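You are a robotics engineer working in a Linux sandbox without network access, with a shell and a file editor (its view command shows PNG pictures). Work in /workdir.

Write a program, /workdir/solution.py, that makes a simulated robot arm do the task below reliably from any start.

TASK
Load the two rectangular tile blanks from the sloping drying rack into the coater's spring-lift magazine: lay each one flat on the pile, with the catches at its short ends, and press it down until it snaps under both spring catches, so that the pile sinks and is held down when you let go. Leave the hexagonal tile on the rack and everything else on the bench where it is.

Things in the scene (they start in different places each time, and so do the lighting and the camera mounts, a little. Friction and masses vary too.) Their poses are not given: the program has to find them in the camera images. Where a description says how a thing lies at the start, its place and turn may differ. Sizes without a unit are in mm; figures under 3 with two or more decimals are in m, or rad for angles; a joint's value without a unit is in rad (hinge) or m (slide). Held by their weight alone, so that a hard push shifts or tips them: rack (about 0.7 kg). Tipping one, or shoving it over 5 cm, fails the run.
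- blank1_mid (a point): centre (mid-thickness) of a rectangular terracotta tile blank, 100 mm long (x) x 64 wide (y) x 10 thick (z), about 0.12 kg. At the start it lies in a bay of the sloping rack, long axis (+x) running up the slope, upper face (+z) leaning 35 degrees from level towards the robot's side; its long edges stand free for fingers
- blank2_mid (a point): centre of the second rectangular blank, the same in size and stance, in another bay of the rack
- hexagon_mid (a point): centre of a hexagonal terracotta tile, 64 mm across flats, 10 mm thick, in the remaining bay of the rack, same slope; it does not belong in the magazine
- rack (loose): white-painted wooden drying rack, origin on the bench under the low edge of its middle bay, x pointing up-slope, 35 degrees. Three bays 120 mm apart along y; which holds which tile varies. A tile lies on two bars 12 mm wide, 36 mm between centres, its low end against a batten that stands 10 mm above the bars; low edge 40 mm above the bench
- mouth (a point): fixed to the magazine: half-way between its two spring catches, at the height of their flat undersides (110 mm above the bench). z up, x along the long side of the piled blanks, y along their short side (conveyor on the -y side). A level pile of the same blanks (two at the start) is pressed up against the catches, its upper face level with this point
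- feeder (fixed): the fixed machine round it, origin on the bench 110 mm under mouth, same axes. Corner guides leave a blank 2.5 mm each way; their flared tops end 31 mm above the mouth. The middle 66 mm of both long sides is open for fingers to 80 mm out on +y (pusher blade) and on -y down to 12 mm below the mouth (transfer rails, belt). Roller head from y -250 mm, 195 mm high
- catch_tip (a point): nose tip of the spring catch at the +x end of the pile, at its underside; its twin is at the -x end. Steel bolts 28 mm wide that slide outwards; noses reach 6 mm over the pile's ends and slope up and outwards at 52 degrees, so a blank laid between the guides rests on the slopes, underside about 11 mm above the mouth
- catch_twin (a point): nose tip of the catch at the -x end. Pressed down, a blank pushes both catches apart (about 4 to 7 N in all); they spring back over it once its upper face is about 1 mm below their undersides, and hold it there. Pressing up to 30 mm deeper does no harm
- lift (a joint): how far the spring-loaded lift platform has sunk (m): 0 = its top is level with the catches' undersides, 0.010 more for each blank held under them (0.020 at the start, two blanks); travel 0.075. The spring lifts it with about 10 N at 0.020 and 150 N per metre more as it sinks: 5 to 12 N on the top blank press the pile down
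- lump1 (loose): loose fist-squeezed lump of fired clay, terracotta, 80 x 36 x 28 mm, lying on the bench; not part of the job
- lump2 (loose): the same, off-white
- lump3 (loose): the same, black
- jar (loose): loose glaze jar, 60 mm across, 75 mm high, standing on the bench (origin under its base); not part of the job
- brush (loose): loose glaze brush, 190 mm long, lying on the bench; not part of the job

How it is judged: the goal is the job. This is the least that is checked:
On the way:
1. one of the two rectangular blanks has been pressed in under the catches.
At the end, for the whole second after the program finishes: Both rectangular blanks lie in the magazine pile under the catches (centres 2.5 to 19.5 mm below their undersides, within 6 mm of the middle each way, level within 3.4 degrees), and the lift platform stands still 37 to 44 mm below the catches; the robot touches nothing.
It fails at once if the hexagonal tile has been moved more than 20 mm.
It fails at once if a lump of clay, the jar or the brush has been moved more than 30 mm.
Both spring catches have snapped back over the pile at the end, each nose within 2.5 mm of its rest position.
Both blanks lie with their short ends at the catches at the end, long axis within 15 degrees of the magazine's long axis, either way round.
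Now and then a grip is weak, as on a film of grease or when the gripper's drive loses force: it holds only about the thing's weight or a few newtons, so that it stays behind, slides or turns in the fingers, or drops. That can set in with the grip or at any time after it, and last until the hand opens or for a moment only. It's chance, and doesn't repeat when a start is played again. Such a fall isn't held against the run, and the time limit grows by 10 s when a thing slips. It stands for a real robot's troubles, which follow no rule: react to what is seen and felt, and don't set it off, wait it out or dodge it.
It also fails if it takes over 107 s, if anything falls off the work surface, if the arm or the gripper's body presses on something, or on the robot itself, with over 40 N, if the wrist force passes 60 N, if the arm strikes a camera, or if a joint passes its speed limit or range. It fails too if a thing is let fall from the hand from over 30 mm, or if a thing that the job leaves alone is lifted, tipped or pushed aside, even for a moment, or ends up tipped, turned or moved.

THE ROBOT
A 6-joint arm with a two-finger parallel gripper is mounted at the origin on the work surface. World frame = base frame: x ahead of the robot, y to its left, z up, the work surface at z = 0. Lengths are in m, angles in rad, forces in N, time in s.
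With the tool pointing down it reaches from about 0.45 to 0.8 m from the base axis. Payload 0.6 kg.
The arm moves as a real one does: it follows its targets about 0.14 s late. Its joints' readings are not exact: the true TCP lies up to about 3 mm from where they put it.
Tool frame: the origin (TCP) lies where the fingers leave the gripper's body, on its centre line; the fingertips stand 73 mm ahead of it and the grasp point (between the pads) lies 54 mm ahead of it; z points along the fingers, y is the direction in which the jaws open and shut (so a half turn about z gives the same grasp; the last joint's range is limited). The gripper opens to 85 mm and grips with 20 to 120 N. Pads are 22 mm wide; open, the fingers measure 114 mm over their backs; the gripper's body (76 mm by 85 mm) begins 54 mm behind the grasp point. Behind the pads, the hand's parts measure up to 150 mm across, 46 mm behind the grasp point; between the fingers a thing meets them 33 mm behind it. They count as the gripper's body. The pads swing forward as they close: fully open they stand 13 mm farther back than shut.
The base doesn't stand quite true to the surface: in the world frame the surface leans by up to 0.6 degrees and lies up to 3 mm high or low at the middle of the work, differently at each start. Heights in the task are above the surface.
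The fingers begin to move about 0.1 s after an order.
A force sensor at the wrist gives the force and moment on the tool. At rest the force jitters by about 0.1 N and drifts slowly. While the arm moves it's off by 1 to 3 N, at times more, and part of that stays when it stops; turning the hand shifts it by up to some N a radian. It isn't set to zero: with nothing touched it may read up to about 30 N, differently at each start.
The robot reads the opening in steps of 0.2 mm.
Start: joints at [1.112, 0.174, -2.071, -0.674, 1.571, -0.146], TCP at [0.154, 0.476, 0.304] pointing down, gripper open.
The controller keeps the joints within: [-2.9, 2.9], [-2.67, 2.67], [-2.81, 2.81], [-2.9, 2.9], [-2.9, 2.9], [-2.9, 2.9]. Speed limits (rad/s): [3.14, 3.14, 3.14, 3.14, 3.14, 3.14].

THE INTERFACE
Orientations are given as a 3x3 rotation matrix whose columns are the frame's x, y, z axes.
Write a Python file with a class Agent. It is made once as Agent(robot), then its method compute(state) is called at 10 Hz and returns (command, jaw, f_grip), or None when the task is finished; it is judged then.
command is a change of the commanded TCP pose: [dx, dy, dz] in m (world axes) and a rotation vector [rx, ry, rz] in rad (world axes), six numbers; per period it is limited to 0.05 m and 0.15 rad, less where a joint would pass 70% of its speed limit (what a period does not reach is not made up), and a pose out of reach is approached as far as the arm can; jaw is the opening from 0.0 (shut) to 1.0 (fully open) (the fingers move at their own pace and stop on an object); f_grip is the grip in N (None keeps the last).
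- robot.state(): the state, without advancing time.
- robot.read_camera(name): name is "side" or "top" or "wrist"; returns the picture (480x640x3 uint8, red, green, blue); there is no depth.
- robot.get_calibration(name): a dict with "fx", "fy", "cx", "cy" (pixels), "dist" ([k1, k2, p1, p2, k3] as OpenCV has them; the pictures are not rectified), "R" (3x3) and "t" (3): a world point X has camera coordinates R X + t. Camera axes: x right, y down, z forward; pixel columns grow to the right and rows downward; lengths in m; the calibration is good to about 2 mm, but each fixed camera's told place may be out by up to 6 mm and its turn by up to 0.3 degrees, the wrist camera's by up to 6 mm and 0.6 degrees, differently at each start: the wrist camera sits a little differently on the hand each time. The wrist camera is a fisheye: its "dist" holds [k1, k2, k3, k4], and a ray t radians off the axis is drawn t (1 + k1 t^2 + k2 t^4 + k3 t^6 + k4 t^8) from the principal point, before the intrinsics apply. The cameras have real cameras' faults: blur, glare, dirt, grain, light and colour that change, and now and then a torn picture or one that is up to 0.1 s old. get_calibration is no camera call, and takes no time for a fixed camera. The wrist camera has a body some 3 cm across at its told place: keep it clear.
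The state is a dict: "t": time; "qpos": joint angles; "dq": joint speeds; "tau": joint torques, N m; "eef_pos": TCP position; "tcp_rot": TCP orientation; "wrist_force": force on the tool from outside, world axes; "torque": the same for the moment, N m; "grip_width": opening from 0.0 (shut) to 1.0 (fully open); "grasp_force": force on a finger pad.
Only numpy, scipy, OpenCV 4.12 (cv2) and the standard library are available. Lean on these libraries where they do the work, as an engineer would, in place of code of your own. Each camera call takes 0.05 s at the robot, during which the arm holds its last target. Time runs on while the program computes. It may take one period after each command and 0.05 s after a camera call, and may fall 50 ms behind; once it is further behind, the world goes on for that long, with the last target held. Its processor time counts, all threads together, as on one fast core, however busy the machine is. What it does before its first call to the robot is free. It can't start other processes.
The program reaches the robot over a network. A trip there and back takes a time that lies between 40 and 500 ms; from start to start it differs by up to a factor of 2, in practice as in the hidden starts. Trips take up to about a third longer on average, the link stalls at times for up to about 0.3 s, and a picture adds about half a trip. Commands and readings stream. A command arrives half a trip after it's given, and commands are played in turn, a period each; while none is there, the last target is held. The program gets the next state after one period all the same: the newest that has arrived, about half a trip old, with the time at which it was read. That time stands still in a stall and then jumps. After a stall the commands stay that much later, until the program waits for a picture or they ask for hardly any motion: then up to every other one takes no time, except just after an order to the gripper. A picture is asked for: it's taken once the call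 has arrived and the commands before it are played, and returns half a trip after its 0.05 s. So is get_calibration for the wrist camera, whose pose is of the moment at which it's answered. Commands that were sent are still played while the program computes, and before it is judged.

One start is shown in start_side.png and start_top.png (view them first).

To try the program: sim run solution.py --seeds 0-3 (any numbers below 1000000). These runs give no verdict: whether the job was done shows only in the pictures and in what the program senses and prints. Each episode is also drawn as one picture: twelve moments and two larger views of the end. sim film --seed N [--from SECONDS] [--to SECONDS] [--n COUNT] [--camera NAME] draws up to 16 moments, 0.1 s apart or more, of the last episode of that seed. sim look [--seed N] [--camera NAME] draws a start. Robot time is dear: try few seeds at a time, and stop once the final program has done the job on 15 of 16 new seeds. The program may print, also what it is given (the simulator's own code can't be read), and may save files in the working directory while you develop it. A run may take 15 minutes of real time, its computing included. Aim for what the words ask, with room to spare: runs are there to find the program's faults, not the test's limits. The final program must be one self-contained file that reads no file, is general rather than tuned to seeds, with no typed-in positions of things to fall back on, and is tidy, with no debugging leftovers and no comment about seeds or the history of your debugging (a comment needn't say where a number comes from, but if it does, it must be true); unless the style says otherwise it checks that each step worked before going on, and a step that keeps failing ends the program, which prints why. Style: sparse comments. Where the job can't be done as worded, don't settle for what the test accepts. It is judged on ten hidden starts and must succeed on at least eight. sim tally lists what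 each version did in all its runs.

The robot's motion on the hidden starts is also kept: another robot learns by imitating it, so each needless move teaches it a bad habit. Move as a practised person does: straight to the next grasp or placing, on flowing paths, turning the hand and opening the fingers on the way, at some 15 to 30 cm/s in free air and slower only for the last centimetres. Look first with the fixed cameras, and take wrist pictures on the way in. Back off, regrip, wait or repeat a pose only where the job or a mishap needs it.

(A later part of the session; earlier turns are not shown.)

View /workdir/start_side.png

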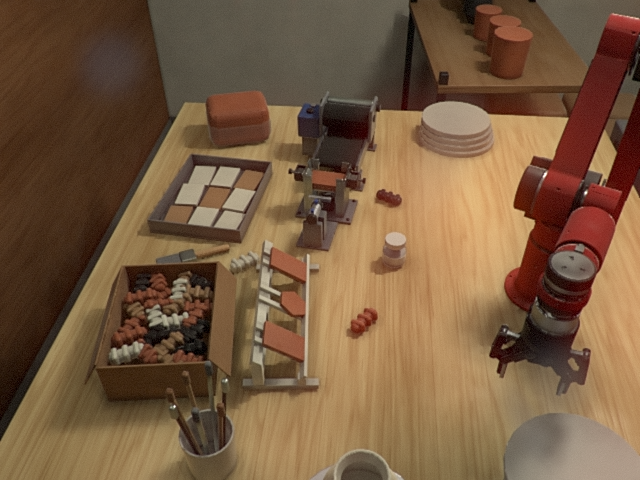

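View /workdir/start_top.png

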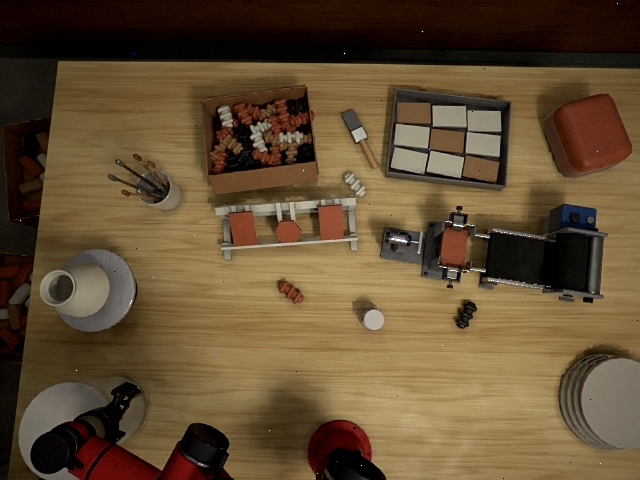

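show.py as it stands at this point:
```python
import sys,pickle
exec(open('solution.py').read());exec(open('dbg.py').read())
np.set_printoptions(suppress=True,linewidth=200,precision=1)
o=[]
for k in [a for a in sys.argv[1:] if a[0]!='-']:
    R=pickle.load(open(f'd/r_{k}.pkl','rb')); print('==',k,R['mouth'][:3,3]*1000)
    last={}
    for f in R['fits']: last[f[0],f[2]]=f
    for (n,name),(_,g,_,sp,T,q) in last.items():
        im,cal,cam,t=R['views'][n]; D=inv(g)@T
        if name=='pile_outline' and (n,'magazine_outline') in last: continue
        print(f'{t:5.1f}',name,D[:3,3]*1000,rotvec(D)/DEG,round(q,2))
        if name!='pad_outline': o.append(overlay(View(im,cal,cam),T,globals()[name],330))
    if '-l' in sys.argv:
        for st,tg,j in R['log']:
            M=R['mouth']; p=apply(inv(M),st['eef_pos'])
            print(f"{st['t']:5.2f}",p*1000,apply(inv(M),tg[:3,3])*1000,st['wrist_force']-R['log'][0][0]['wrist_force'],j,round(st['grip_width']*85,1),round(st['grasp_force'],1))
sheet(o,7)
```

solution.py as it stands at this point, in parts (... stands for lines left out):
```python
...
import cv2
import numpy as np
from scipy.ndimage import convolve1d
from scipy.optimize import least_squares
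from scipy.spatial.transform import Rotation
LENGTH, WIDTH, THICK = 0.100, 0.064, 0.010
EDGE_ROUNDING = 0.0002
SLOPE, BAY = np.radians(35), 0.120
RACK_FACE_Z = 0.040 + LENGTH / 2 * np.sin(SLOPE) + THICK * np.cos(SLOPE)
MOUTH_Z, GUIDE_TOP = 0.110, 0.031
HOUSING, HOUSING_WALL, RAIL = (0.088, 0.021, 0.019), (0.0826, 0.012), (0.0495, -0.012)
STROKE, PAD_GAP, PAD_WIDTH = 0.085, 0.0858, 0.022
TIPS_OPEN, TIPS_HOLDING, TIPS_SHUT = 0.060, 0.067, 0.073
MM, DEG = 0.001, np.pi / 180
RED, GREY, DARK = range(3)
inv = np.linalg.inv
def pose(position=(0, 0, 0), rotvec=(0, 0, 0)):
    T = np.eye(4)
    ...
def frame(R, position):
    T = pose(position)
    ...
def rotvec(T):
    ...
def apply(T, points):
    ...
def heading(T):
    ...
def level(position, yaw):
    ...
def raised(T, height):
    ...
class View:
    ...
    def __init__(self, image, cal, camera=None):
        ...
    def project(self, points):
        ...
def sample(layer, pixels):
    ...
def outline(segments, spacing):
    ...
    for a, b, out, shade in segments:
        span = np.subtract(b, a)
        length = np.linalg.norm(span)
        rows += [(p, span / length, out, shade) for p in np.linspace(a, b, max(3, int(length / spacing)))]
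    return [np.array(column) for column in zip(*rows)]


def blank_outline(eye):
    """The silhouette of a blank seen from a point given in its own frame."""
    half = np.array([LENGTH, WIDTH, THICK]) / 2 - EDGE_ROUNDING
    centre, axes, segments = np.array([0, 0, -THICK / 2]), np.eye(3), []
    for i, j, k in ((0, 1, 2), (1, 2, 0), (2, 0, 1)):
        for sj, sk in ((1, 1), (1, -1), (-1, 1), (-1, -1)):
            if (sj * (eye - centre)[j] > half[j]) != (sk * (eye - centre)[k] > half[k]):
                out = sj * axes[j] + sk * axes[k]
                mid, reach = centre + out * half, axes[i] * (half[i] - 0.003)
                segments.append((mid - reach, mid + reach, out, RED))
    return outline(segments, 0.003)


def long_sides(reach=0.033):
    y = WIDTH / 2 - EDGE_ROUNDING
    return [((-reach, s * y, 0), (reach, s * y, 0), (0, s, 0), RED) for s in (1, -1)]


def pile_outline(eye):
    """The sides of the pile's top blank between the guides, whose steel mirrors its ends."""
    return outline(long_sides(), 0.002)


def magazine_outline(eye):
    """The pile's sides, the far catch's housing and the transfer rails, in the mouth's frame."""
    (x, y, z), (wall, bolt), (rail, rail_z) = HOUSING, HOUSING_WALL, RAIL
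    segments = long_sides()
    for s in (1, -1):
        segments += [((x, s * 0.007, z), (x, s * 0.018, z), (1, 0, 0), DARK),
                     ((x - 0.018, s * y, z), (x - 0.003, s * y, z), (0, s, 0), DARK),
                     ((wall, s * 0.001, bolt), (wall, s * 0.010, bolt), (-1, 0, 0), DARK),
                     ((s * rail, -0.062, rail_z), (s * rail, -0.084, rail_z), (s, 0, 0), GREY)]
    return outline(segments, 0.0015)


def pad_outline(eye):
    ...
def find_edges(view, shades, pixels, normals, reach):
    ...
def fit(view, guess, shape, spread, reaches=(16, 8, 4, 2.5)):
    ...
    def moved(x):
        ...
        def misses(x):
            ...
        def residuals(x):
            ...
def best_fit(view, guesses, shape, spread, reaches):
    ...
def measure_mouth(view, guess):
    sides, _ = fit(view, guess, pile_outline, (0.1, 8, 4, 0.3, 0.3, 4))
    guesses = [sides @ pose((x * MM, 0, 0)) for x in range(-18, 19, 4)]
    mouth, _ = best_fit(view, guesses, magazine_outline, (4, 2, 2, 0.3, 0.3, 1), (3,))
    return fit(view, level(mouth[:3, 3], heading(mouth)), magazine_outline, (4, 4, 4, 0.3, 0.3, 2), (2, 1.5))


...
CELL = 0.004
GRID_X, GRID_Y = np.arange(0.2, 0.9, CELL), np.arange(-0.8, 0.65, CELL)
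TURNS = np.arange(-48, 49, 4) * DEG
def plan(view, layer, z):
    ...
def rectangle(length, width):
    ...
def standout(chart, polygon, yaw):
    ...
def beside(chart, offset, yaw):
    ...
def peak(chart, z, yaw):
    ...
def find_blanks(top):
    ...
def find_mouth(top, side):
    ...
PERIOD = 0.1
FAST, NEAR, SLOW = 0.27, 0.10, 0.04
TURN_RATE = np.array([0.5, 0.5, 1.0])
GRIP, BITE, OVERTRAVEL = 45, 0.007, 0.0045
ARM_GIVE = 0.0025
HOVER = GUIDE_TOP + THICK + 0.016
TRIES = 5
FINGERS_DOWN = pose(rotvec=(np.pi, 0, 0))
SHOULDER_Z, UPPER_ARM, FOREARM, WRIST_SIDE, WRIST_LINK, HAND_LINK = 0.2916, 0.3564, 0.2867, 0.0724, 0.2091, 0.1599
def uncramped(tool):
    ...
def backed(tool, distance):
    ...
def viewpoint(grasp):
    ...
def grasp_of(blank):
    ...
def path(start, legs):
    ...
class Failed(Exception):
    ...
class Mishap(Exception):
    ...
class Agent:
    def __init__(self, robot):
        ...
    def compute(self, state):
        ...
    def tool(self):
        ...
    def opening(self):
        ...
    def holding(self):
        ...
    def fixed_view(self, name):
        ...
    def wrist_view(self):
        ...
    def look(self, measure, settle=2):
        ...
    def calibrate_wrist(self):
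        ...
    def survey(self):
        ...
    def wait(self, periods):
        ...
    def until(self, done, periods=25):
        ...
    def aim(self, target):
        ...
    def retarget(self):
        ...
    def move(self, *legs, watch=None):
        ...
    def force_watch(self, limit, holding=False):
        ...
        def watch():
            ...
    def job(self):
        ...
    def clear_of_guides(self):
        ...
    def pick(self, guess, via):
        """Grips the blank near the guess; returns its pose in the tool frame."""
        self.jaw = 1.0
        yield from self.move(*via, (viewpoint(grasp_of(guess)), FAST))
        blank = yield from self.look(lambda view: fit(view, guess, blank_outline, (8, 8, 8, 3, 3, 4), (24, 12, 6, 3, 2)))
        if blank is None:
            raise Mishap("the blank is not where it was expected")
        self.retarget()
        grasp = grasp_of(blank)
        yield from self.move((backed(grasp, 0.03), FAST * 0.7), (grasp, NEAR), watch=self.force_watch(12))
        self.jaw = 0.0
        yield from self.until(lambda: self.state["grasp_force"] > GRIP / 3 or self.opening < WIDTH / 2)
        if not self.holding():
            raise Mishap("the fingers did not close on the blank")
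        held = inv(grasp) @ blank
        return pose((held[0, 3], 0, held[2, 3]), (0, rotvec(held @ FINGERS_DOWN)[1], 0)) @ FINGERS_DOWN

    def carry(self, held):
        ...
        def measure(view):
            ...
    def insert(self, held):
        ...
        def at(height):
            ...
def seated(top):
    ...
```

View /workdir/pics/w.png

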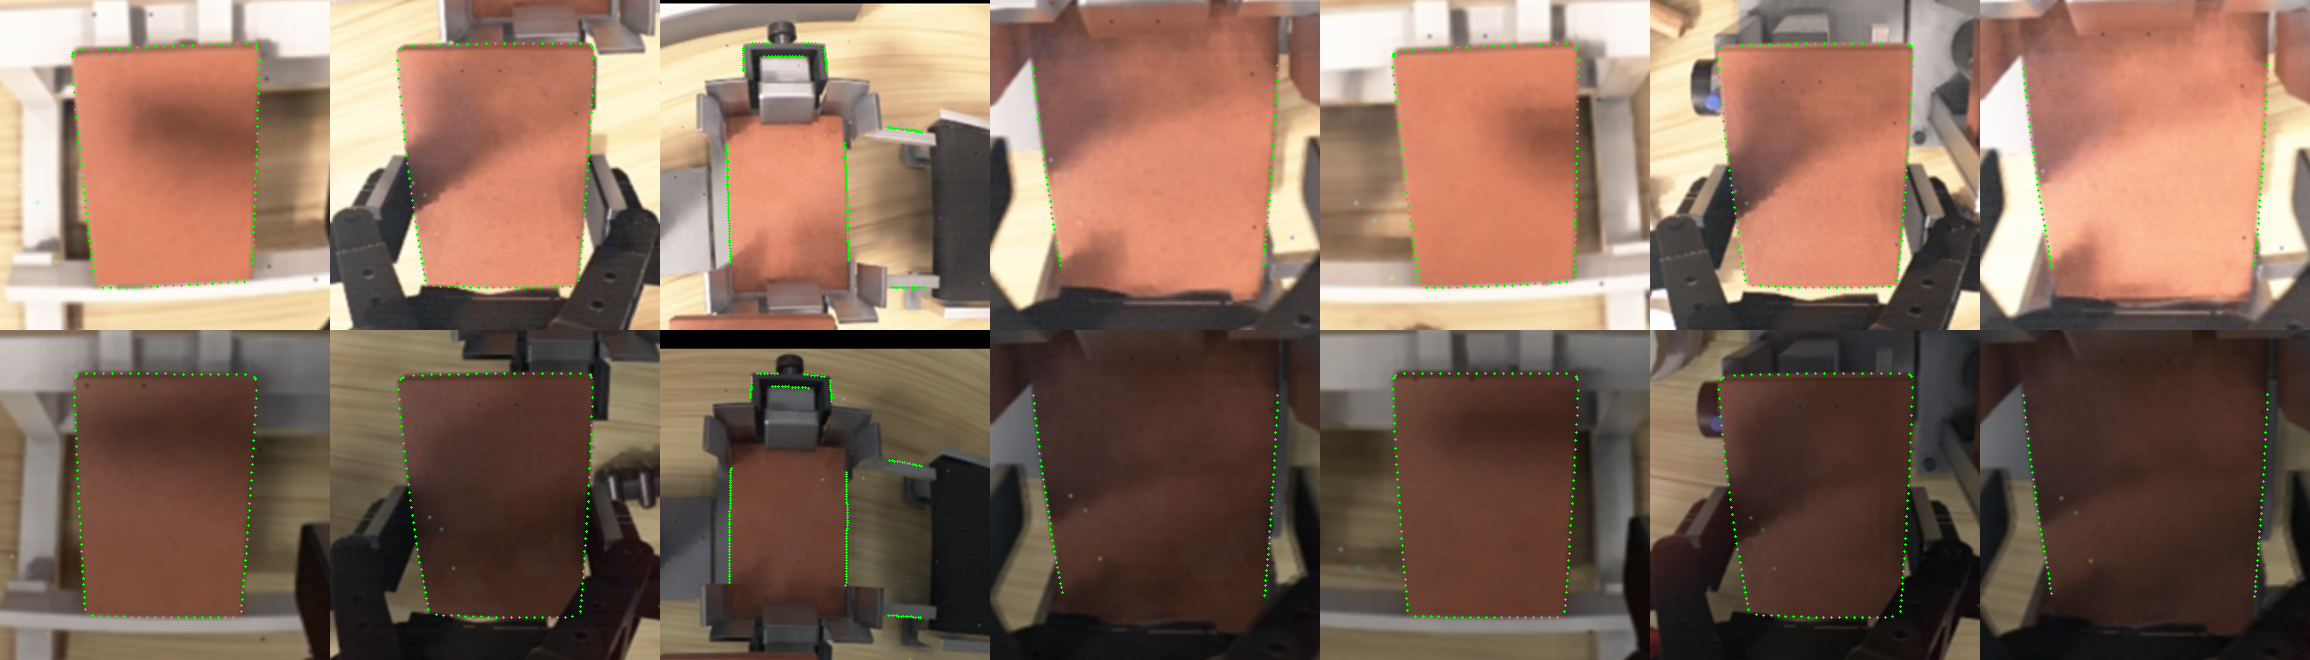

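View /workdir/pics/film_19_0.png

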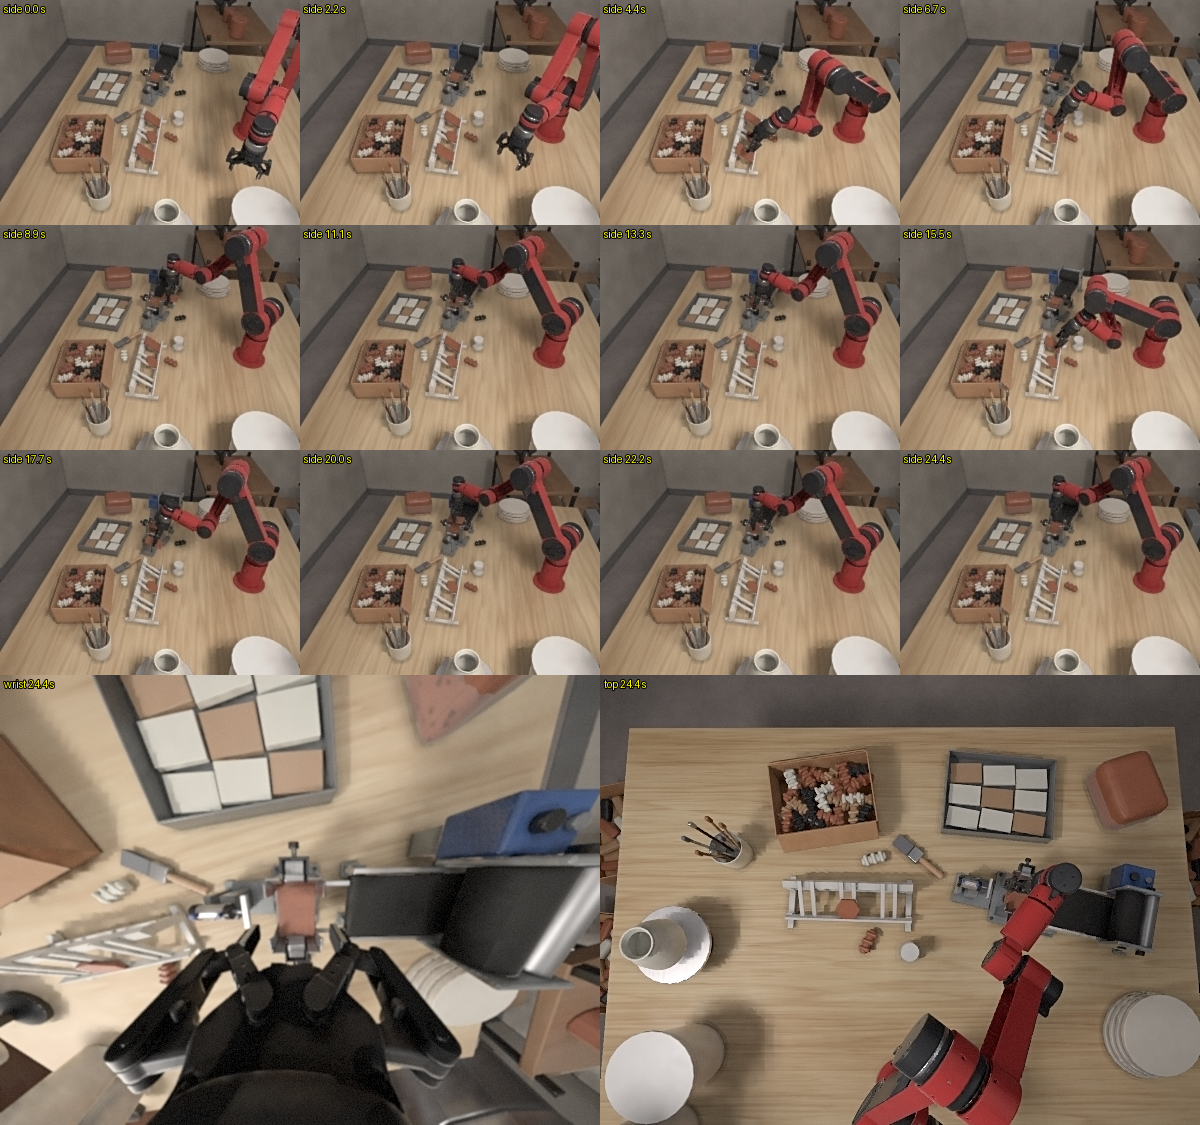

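```bash
cd /workdir; cat > t5.py <<'E'
import sys,pickle
exec(open('solution.py').read());exec(open('dbg.py').read())
np.set_printoptions(suppress=True,linewidth=200,precision=1)
def housing_outline(eye):
    (x, y, z), (wall, bolt), (rail, rail_z) = HOUSING, HOUSING_WALL, RAIL
    segments = long_sides()
    for s in (1, -1):
        segments += [((x, s * 0.007, z), (x, s * 0.018, z), (1, 0, 0), DARK),((x - 0.018, s * y, z), (x - 0.003, s * y, z), (0, s, 0), DARK)]
    return outline(segments+[((rail, -0.062, rail_z), (rail, -0.084, rail_z), (1, 0, 0), GREY)],.001)
o=[]
for k in sys.argv[1:]:
    R=pickle.load(open(f'd/r_{k}.pkl','rb')); M=R['mouth']; print(k)
    mv={f[0] for f in R['fits'] if f[2]=='magazine_outline'}
    for n in sorted({f[0] for f in R['fits'] if f[2]=='pile_outline'}):
        im,cal,cam,t=R['views'][n]; v=View(im,cal,cam)
        if n in mv:
            for sp in (.3,3):
                T,q=fit(v,M,magazine_outline,(4,4,4,sp,sp,2),(2,1.5)); D=inv(M)@T; print(' far',sp,D[:3,3]*1000,rotvec(D)/DEG,q)
            o.append(overlay(v,M,magazine_outline))
        else:
            T,q=fit(v,M,housing_outline,(4,4,4,.3,.3,2),(8,4,2)); D=inv(M)@T; print(' near',D[:3,3]*1000,rotvec(D)/DEG,q); o.append(overlay(v,T,housing_outline))
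    for st,tg,j in R['log']:
        f=M[:3,:3].T@(st['wrist_force']-R['log'][100][0]['wrist_force']*0)
    L=R['log']; 
    for i in range(1,len(L)):
        if L[i][2]==1 and L[i-1][2]==0:
            print('  F',np.array([M[:3,:3].T@(L[j][0]['wrist_force']-L[i-17][0]['wrist_force']) for j in range(i-12,i+3)]).T)
sheet(o,3)
E
python3 t5.py 9cccbbf1 2f670722
```

View /workdir/pics/w.png

```text
9cccbbf1
 far 0.3 [ 0. -0. -0.] [ 0.1 -0.1 -0. ] 0.9506172839506173
 far 3 [-0.5 -0.   0.1] [ 0.8 -0.8  0.2] 0.9506172839506173
 near [-0.3 -1.  -1.1] [-0.2 -0.7  0.8] 0.8446601941747572
 near [-0.7 -1.7 -0.1] [-1.2 -0.4  1.2] 0.8398058252427184
  F [[  0.2   0.3  -0.2 -10.4 -20.   -4.1 -14.  -11.7 -13.4 -12.8 -12.8 -11.6 -12.4 -12.4 -12.4]
 [ -0.4   0.5  -0.4   1.5   1.4  -0.7   1.7  -0.5   0.1   0.1  -0.2  -0.    0.3  -0.1   0.4]
 [  0.1  -0.1   0.2   9.3  15.2   2.9  11.5   7.7  11.1  11.7  11.8  10.2  11.6  11.8  11.9]]
  F [[ -0.4  -0.   -0.   -9.8 -16.9  -3.1 -11.7  -9.4 -11.7 -12.4 -12.6 -10.8 -11.5 -11.6 -11.9]
 [  1.1   1.2   1.3   2.8   4.7   1.2   1.8   0.2   1.4   1.8   2.    1.4   1.8   1.9   1.9]
 [  0.    0.2   0.5   8.4  13.9   3.   10.3   7.9  12.1  13.1  13.3  11.   11.6  11.6  12. ]]
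2f670722
 far 0.3 [ 0.  0. -0.] [ 0.1 -0.1 -0. ] 0.9567901234567902
 far 3 [-0.2 -0.  -0. ] [ 0.3 -0.5  0.1] 0.9567901234567902
 near [ 0.7 -1.2 -0.9] [-0.8 -0.5  0.6] 0.8883495145631068
 near [ 0.6 -1.3 -1.4] [-1.4 -0.1  0.3] 0.8155339805825242
  F [[-0.  -1.  -1.  -0.4 -0.9 -1.5 -1.1  0.3  0.7 -1.8 -2.8 -2.  -2.  -2.4 -2.1]
 [ 0.1  0.1  0.7  0.4  0.1  0.7  0.9  0.9  0.1  0.6  1.3  0.6  1.1  1.3  1.1]
 [-0.9 -1.2 -0.8 -0.5 -0.5  0.4  5.2  6.3  4.4  7.4  7.7  7.3  7.8  8.   8.1]]
  F [[ 0.   0.8  0.3  0.1  0.6 -0.8  0.1  0.2  1.  -0.8 -1.3 -1.  -0.8 -1.3 -0.9]
 [-0.9 -0.3 -0.5 -1.2  0.2  0.3  0.3 -0.4 -1.2  0.5  0.9  0.8  0.6  0.6  0.9]
 [ 0.   0.1  0.1 -0.1  0.3  1.8  6.4  7.1  5.7  7.6  8.8  9.   9.1  8.7  8.7]]
```

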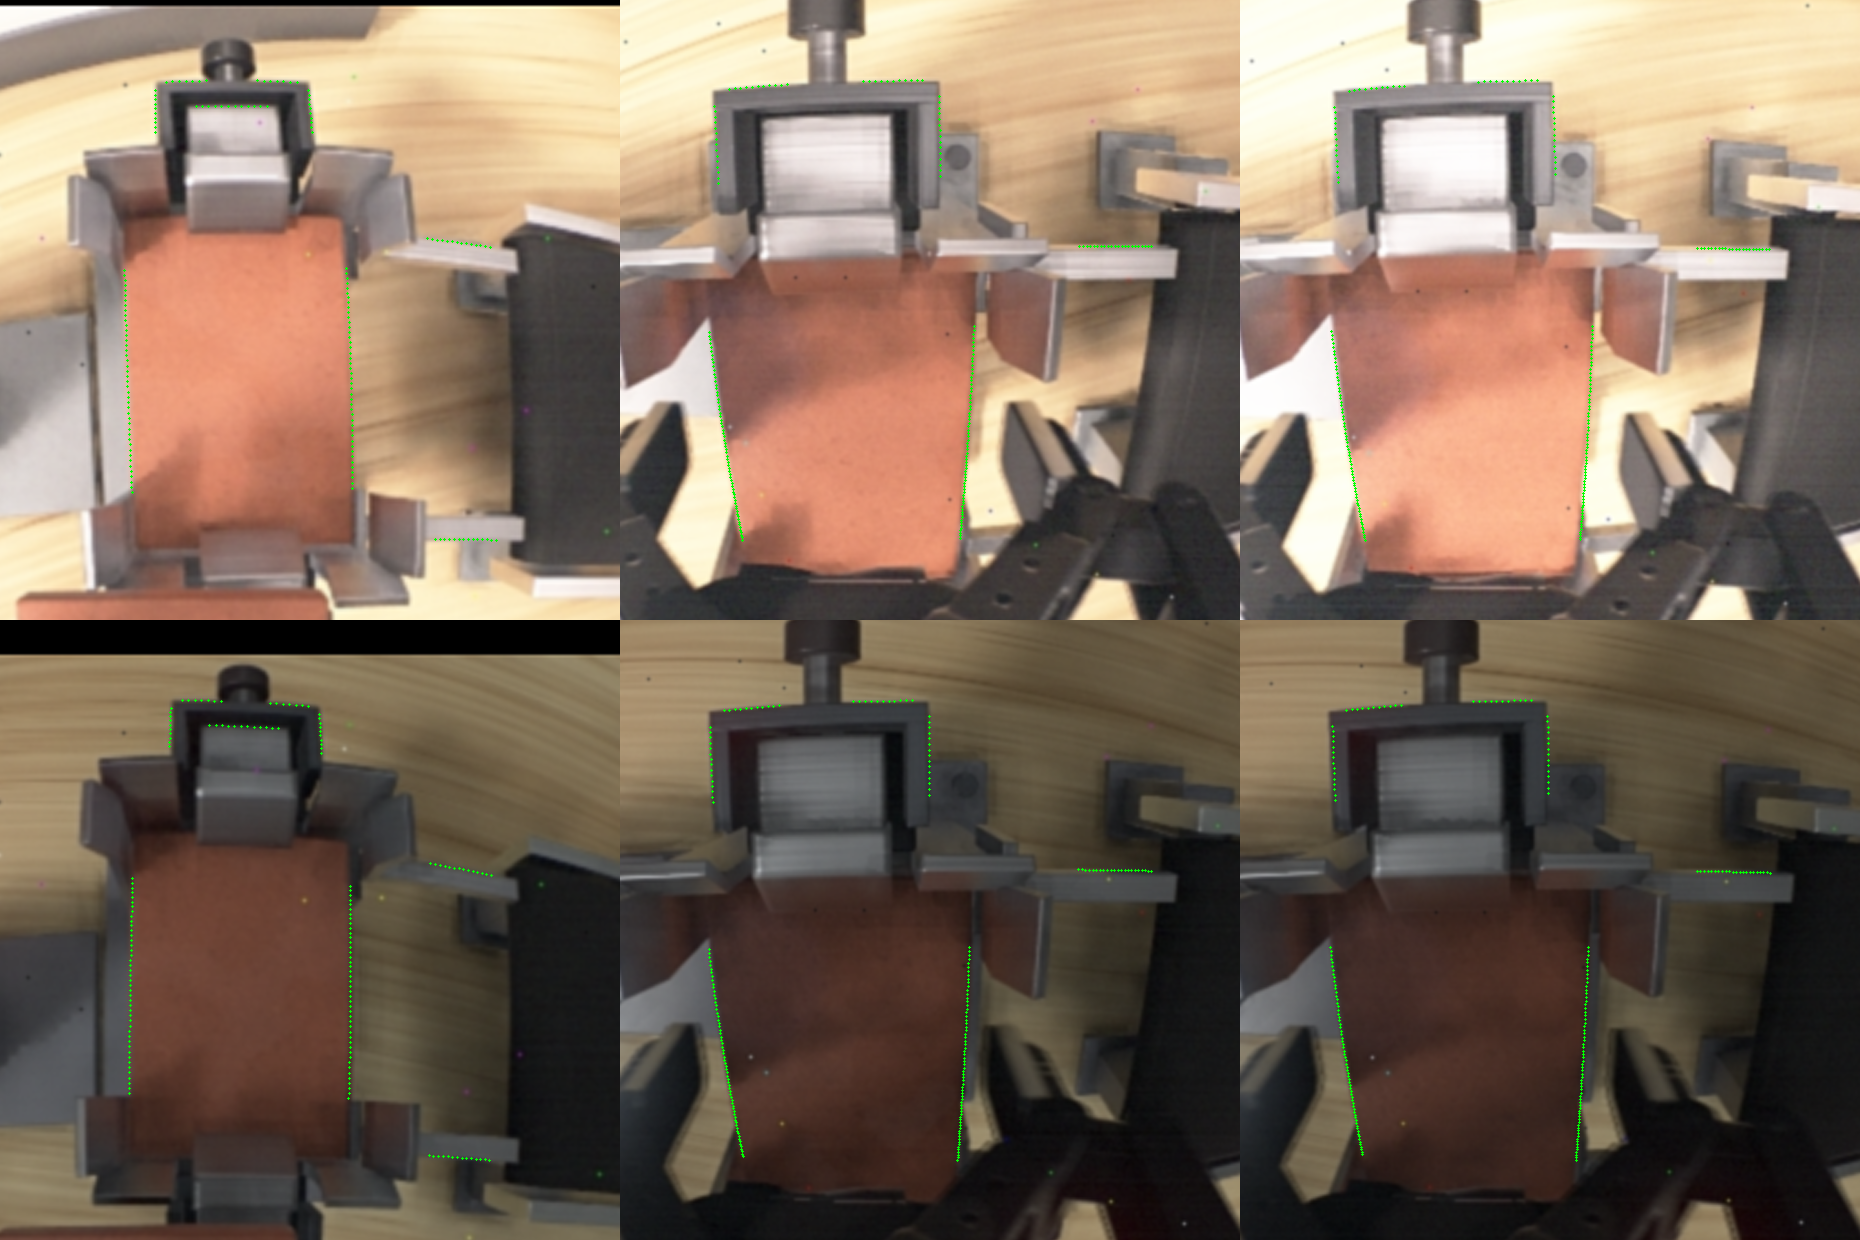

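```bash
cd /workdir; cat > t6.py <<'E'
import sys,pickle
exec(open('solution.py').read())
np.set_printoptions(suppress=True,linewidth=200,precision=1)
for k in sys.argv[1:]:
    R=pickle.load(open(f'd/r_{k}.pkl','rb')); M=R['mouth']; print(k); L=R['log']
    held=[(R['views'][f[0]][3],R['mount']@inv(R['views'][f[0]][2])@f[4]) for f in R['fits'] if f[2]=='blank_outline']
    for i in range(1,len(L)):
        if L[i][2]==1 and L[i-1][2]==0:
            H=[h for t,h in held if t<L[i][0]['t']][-1]; print('held',H[:3,3]*1000,rotvec(H@FINGERS_DOWN)/DEG)
            for j in range(i-16,i+6):
                st=L[j][0]; B=inv(M)@frame(st['tcp_rot'],st['eef_pos'])@H; C=inv(M)@L[j][1]@H
                print(B[:3,3]*1000,rotvec(B)/DEG,C[:3,3]*1000,M[:3,:3].T@(st['wrist_force']-L[i-17][0]['wrist_force']),100*M[:3,:3].T@(st['torque']-L[i-17][0]['torque']))
E
python3 t6.py 9cccbbf1 2f670722
```

```text
9cccbbf1
held [-0.3  0.1 60.9] [ 0.1 -1.3 -0.1]
[-12.1   1.4  56.6] [-0.   0.2 -0.2] [-0.   0.  40.2] [-0.6 -0.2 -0.9] [0.5 0.4 0.4]
[-4.5  0.1 51.9] [-0.   0.2 -0.1] [-0.   0.  35.7] [0.3 0.2 0. ] [1.7 0.1 0.9]
[-1.7 -0.1 46.4] [ 0.   0.2 -0.1] [-0.   0.  31.6] [ 0.1  0.3 -0.2] [ 1.7  3.9 -0.3]
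[-0.3 -0.3 41.8] [-0.   0.1 -0.1] [-0.   0.  27.8] [-0.4 -0.5 -0.2] [ 2.4  5.4 -1.1]
[ 0.7 -0.7 38.1] [-0.1 -0.  -0.1] [-0.   0.  23.9] [ 0.2 -0.4  0.1] [2.6 4.8 0. ]
[ 0.6 -0.5 34. ] [-0.1 -0.  -0.1] [-0.  0. 20.] [ 0.3  0.5 -0.1] [ 2.2  7.6 -0.1]
[ 0.5 -0.4 29.5] [-0.1 -0.  -0.1] [-0.   0.  16.2] [-0.2 -0.4  0.2] [2.7 6.2 1.8]
[ 0.4 -0.7 26.4] [-0.1 -0.1  0. ] [-0.   0.  12.3] [-10.4   1.5   9.3] [ 59.8 168.2  36.9]
[ 0.5 -1.2 24. ] [-0.2 -0.1  0.1] [-0.   0.   8.5] [-20.    1.4  15.2] [ 82.1 327.3  57.8]
[-0.  -0.7 17.8] [-0.1  0.1 -0.1] [-0.   0.   4.6] [-4.1 -0.7  2.9] [-1.4 62.2  2.1]
[ 0.3 -1.1 15.8] [-0.2 -0.   0. ] [-0.   0.   0.7] [-14.    1.7  11.5] [ 48.3 259.4  40. ]
[ 0.2 -1.6 11.6] [-0.3 -0.  -0. ] [-0.   0.  -2.7] [-11.7  -0.5   7.7] [  4.6 193.4  30.8]
[ 0.3 -1.6  7.7] [-0.3 -0.  -0. ] [-0.   0.  -5.3] [-13.4   0.1  11.1] [ 39.2 264.6  32.5]
[ 0.3 -1.6  4. ] [-0.3 -0.  -0. ] [-0.   0.  -6.6] [-12.8   0.1  11.7] [ 38.9 255.2  32. ]
[ 0.3 -1.6  0.5] [-0.3 -0.  -0. ] [-0.  0. -7.] [-12.8  -0.2  11.8] [ 43.1 267.   32. ]
[ 0.3 -1.5 -2.5] [-0.3 -0.  -0. ] [-0.  0. -7.] [-11.6  -0.   10.2] [ 36.2 245.4  27.1]
[ 0.3 -1.5 -4.4] [-0.2 -0.  -0. ] [-0.  0. -7.] [-12.4   0.3  11.6] [ 37.  255.2  28.6]
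[ 0.3 -1.5 -5.4] [-0.2 -0.  -0. ] [-0.  0. -7.] [-12.4  -0.1  11.8] [ 41.4 255.7  30.4]
[ 0.3 -1.5 -5.7] [-0.2 -0.  -0. ] [-0.  0. -7.] [-12.4   0.4  11.9] [ 43.8 262.6  28.8]
[ 1.1 -0.4 -6.1] [-0.1 -0.2 -0. ] [-0.   0.  -4.1] [-0.7 -0.6  1.5] [ 0.5  9.6 -0.5]
[ 0.9 -0.4 -6.8] [-0.1 -0.1 -0.1] [-0.   0.   4.6] [ 0.1 -0.3  1.2] [ 0.4  6.1 -0.2]
[ 0.8 -0.3 -7. ] [-0.1 -0.1 -0. ] [-0.6  1.6 20.2] [-0.  -0.1  1.3] [0.7 4.7 1.1]
held [ 3.8  0.  60.7] [ 0.  -1.2 -0. ]
[-0.8  8.4 57.3] [-0.   0.1 -0.1] [-0.   0.  39.7] [0.2 0.4 1. ] [ 0.2  0.4 -0.5]
[ 0.2  2.8 52.9] [-0.  -0.  -0.1] [-0.   0.  35.3] [ 0.4  0.7 -0.1] [1.4 0.4 1.7]
[ 0.9  0.6 47.8] [-0.  -0.1 -0. ] [-0.   0.  31.3] [0.3 0.6 0.2] [4.9 3.1 0.1]
[ 1.6 -0.1 43.7] [-0.1 -0.2  0. ] [-0.   0.  27.5] [0.1 1.  0.5] [ 4.  -0.3  0.1]
[ 1.4 -0.1 38.2] [-0.  -0.1  0. ] [-0.   0.  23.6] [-0.4  1.1  0. ] [5.1 3.8 0.1]
[ 1.3 -0.2 34. ] [-0.  -0.1  0. ] [-0.   0.  19.8] [-0.   1.2  0.2] [ 5.2  1.8 -0.2]
[ 1.3 -0.4 30.2] [-0.1 -0.1  0. ] [-0.  0. 16.] [-0.   1.3  0.5] [7.8 6.8 1.5]
[ 1.2 -0.8 27. ] [-0.1 -0.2  0.1] [-0.   0.  12.1] [-9.8  2.8  8.4] [ 63.1 152.8  37. ]
[ 1.2 -1.1 24.7] [-0.2 -0.3  0.1] [-0.   0.   8.3] [-16.9   4.7  13.9] [ 83.7 271.2  39. ]
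[ 0.5 -1.3 18.7] [-0.1 -0.1 -0. ] [-0.   0.   4.5] [-3.1  1.2  3. ] [13.1 41.2  2.8]
[ 0.8 -1.8 16.4] [-0.2 -0.2  0. ] [-0.   0.   0.7] [-11.7   1.8  10.3] [ 28.6 218.7  31.2]
[ 0.8 -2.1 12.3] [-0.2 -0.1 -0. ] [-0.   0.  -2.7] [-9.4  0.2  7.9] [  2.6 155.4  23.7]
[ 0.9 -2.2  8.9] [-0.3 -0.2  0. ] [-0.   0.  -5.3] [-11.7   1.4  12.1] [ 39.2 244.7  31.8]
[ 0.9 -2.2  5.3] [-0.3 -0.2  0. ] [-0.   0.  -6.6] [-12.4   1.8  13.1] [ 49.  266.5  31. ]
[ 0.9 -2.1  1.7] [-0.3 -0.2 -0. ] [-0.  0. -7.] [-12.6   2.   13.3] [ 51.2 264.2  25.9]
[ 0.9 -2.1 -1.1] [-0.2 -0.2 -0. ] [-0.  0. -7.] [-10.8   1.4  11. ] [ 39.9 232.4  20.8]
[ 0.9 -2.1 -3.3] [-0.2 -0.2 -0. ] [-0.  0. -7.] [-11.5   1.8  11.6] [ 45.3 239.9  25.1]
[ 0.9 -2.1 -4.2] [-0.2 -0.2 -0. ] [-0.  0. -7.] [-11.6   1.9  11.6] [ 44.3 244.1  24.6]
[ 0.9 -2.1 -4.5] [-0.2 -0.2 -0. ] [-0.  0. -7.] [-11.9   1.9  12. ] [ 48.6 249.5  25.8]
[ 1.3 -0.9 -5.5] [-0.1 -0.2 -0. ] [-0.   0.  -4.7] [-0.2  1.3  1.5] [ 5.3  7.4 -0.3]
[ 1.4 -1.1 -5.7] [-0.1 -0.2 -0. ] [-0.   0.   2.4] [-0.   1.1  1.6] [ 5.3  0.1 -0.6]
[ 1.3 -0.9 -5.9] [-0.1 -0.2 -0. ] [-0.   0.  16.5] [0.2 1.2 1.3] [5.1 2.2 0.4]
2f670722
held [-0.   0.  61.5] [ 0.1 -1.  -0.1]
[-21.4   3.5  58.9] [-0.   0.3  0.2] [-0. -0. 42.] [ 0.1 -0.7  0.3] [-0.4 -0.5  0.6]
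[-9.6  1.4 55.9] [0.  0.2 0.1] [-0. -0. 37.] [ 0.3 -0.7 -0.1] [-1.1 -2.5 -1.1]
[-4.5  0.6 52.1] [0.1 0.2 0. ] [-0.  -0.  32.8] [-0.3  0.1 -0.7] [ 1.6 -1.9  0.1]
[-1.3 -0.2 46.6] [ 0.   0.1 -0. ] [-0.  -0.  28.8] [-0.4 -0.5 -0.8] [1.6 0.7 0.4]
[-0.2 -1.  41.8] [-0.1  0.  -0.1] [-0.  -0.  24.8] [-0.   0.1 -0.9] [-0.4  1.2 -0.8]
[-0.1 -0.9 36.4] [-0.   0.  -0.1] [-0.  -0.  20.8] [-1.   0.1 -1.2] [ 0.9  3.1 -1.3]
[-0.1 -0.8 32.5] [-0.1  0.  -0.1] [-0.  -0.  16.9] [-1.   0.7 -0.8] [ 2.1 -0.9  0.5]
[ 0.1 -0.9 28.6] [-0.1  0.  -0.1] [-0.  -0.  12.9] [-0.4  0.4 -0.5] [1.5 1.2 0.2]
[ 0.1 -0.8 24.5] [-0.1  0.  -0.1] [-0.  -0.   8.9] [-0.9  0.1 -0.5] [2.  0.7 0. ]
[ 0.  -0.8 20.2] [-0.1  0.  -0.1] [-0.  -0.   4.9] [-1.5  0.7  0.4] [ 7.6 16.7  0.9]
[ 0.9 -1.7 17.9] [-0.3 -0.1 -0. ] [-0. -0.  1.] [-1.1  0.9  5.2] [13.6 10.  -0.4]
[ 1.4 -2.1 14.6] [-0.3 -0.2 -0. ] [-0.  -0.  -2.6] [0.3 0.9 6.3] [  2.7 -14.6   1. ]
[ 0.9 -1.2  9.1] [-0.1 -0.1 -0. ] [-0.  -0.  -5.2] [0.7 0.1 4.4] [  8.4 -16.9   2.5]
[ 0.8 -1.2  5.6] [-0.2 -0.1 -0. ] [-0.  -0.  -6.6] [-1.8  0.6  7.4] [39.8 29.8  2.4]
[ 0.7 -1.2  1.7] [-0.2 -0.1 -0. ] [-0. -0. -7.] [-2.8  1.3  7.7] [46.7 34.7  4.2]
[ 0.7 -1.2 -1.5] [-0.2 -0.1 -0. ] [-0. -0. -7.] [-2.   0.6  7.3] [41.  28.9  1. ]
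[ 0.7 -1.2 -4.3] [-0.2 -0.1 -0. ] [-0. -0. -7.] [-2.   1.1  7.8] [45.3 30.2  1.9]
[ 0.7 -1.2 -5.7] [-0.2 -0.1 -0. ] [-0. -0. -7.] [-2.4  1.3  8. ] [48.1 33.3  2.6]
[ 0.7 -1.2 -6.3] [-0.2 -0.1 -0. ] [-0. -0. -7.] [-2.1  1.1  8.1] [50.2 34.4  0.4]
[ 0.5 -1.  -6.9] [-0.1 -0.  -0. ] [-0.  -0.  -4.2] [-0.8 -0.5  4.4] [ 9.6  3.4 -1.1]
[-0.2 -0.1 -8.1] [ 0.   0.1 -0. ] [-0.  -0.   4.4] [-0.7  0.4  0.7] [ 0.7 -0.1 -0.4]
[-0.1 -0.2 -8. ] [ 0.   0.1 -0. ] [ 0.8  1.2 19.8] [-0.4  0.5  1. ] [ 0.3 -0.2  1.3]
held [ 0.8 -0.1 60.6] [ 0.1 -1.2 -0.1]
[-2.6 12.8 57.7] [-0.   0.3 -0.1] [-0.   0.  39.6] [0.3 0.2 0.9] [-2.4 -0.2 -1.5]
[-1.6  5.7 53.9] [ 0.   0.2 -0.1] [-0.   0.  35.2] [ 0.3 -0.7 -0.2] [-1.8  0.1 -1.1]
[-0.7  1.7 49.7] [ 0.   0.1 -0.1] [-0.   0.  31.2] [ 0.1 -0.8  0.1] [-0.7 -0.8 -0.6]
[ 0.  -0.1 44.2] [-0.   0.1 -0.1] [-0.   0.  27.4] [ 1.1 -0.2  0.1] [ 1.6 -0.2 -1.1]
[ 0.4 -0.7 39.6] [-0.1  0.  -0. ] [-0.   0.  23.6] [ 0.  -0.9  0. ] [ 3.2  0.4 -1. ]
[ 0.2 -0.5 34.9] [-0.  0. -0.] [-0.   0.  19.8] [ 0.8 -0.3  0.1] [ 4.7  2.2 -1.2]
[ 0.2 -0.7 30.7] [-0.1  0.  -0. ] [-0.   0.  15.9] [ 0.3 -0.5  0.1] [1.7 1.3 1. ]
[ 0.2 -0.7 27.5] [-0.1  0.  -0. ] [-0.   0.  12.1] [ 0.1 -1.2 -0.1] [ 3.1  0.4 -0. ]
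[ 0.2 -0.7 23.3] [-0.1  0.  -0. ] [-0.   0.   8.3] [0.6 0.2 0.3] [ 3.   0.  -1.6]
[ 0.1 -0.8 19.5] [-0.1  0.  -0. ] [-0.   0.   4.5] [-0.8  0.3  1.8] [11.  19.8  1.4]
[ 1.1 -1.8 17. ] [-0.3 -0.2 -0. ] [-0.   0.   0.6] [0.1 0.3 6.4] [15.8  1.1  1.3]
[ 1.2 -2.2 14.1] [-0.3 -0.2 -0.1] [-0.   0.  -2.8] [ 0.2 -0.4  7.1] [2.3 0.4 0.3]
[ 0.7 -1.3  8.8] [-0.2 -0.1 -0.1] [-0.   0.  -5.3] [ 1.  -1.2  5.7] [ 10.1 -11.6   1.4]
[ 0.7 -1.4  5.2] [-0.2 -0.1 -0. ] [-0.   0.  -6.6] [-0.8  0.5  7.6] [38.4 23.4  4.4]
[ 0.7 -1.4  1.2] [-0.2 -0.1 -0. ] [-0.  0. -7.] [-1.3  0.9  8.8] [50.5 30.2  3.5]
[ 0.7 -1.4 -1.8] [-0.2 -0.1 -0.1] [-0.  0. -7.] [-1.   0.8  9. ] [46.8 31.8  2.6]
[ 0.7 -1.4 -4.3] [-0.2 -0.1 -0.1] [-0.  0. -7.] [-0.8  0.6  9.1] [48.4 30.   1.8]
[ 0.7 -1.4 -5.7] [-0.2 -0.1 -0.1] [-0.  0. -7.] [-1.3  0.6  8.7] [47.7 31.1  2.9]
[ 0.7 -1.4 -6.2] [-0.2 -0.1 -0.1] [-0.  0. -7.] [-0.9  0.9  8.7] [52.5 32.6  3.2]
[ 0.6 -1.3 -6.7] [-0.1 -0.1 -0.1] [-0.   0.  -4.7] [ 1.  -0.5  2.2] [-1.6 -0.7 -2.2]
[-0.3 -0.2 -8.1] [ 0.   0.1 -0.1] [-0.   0.   2.4] [ 0.3 -0.1  1.5] [ 1.6 -0.2 -1.2]
[-0.2 -0.3 -8. ] [ 0.   0.1 -0.1] [-0.   0.  16.5] [ 0.6 -0.2  2. ] [ 1.8 -1.6 -1.4]
```

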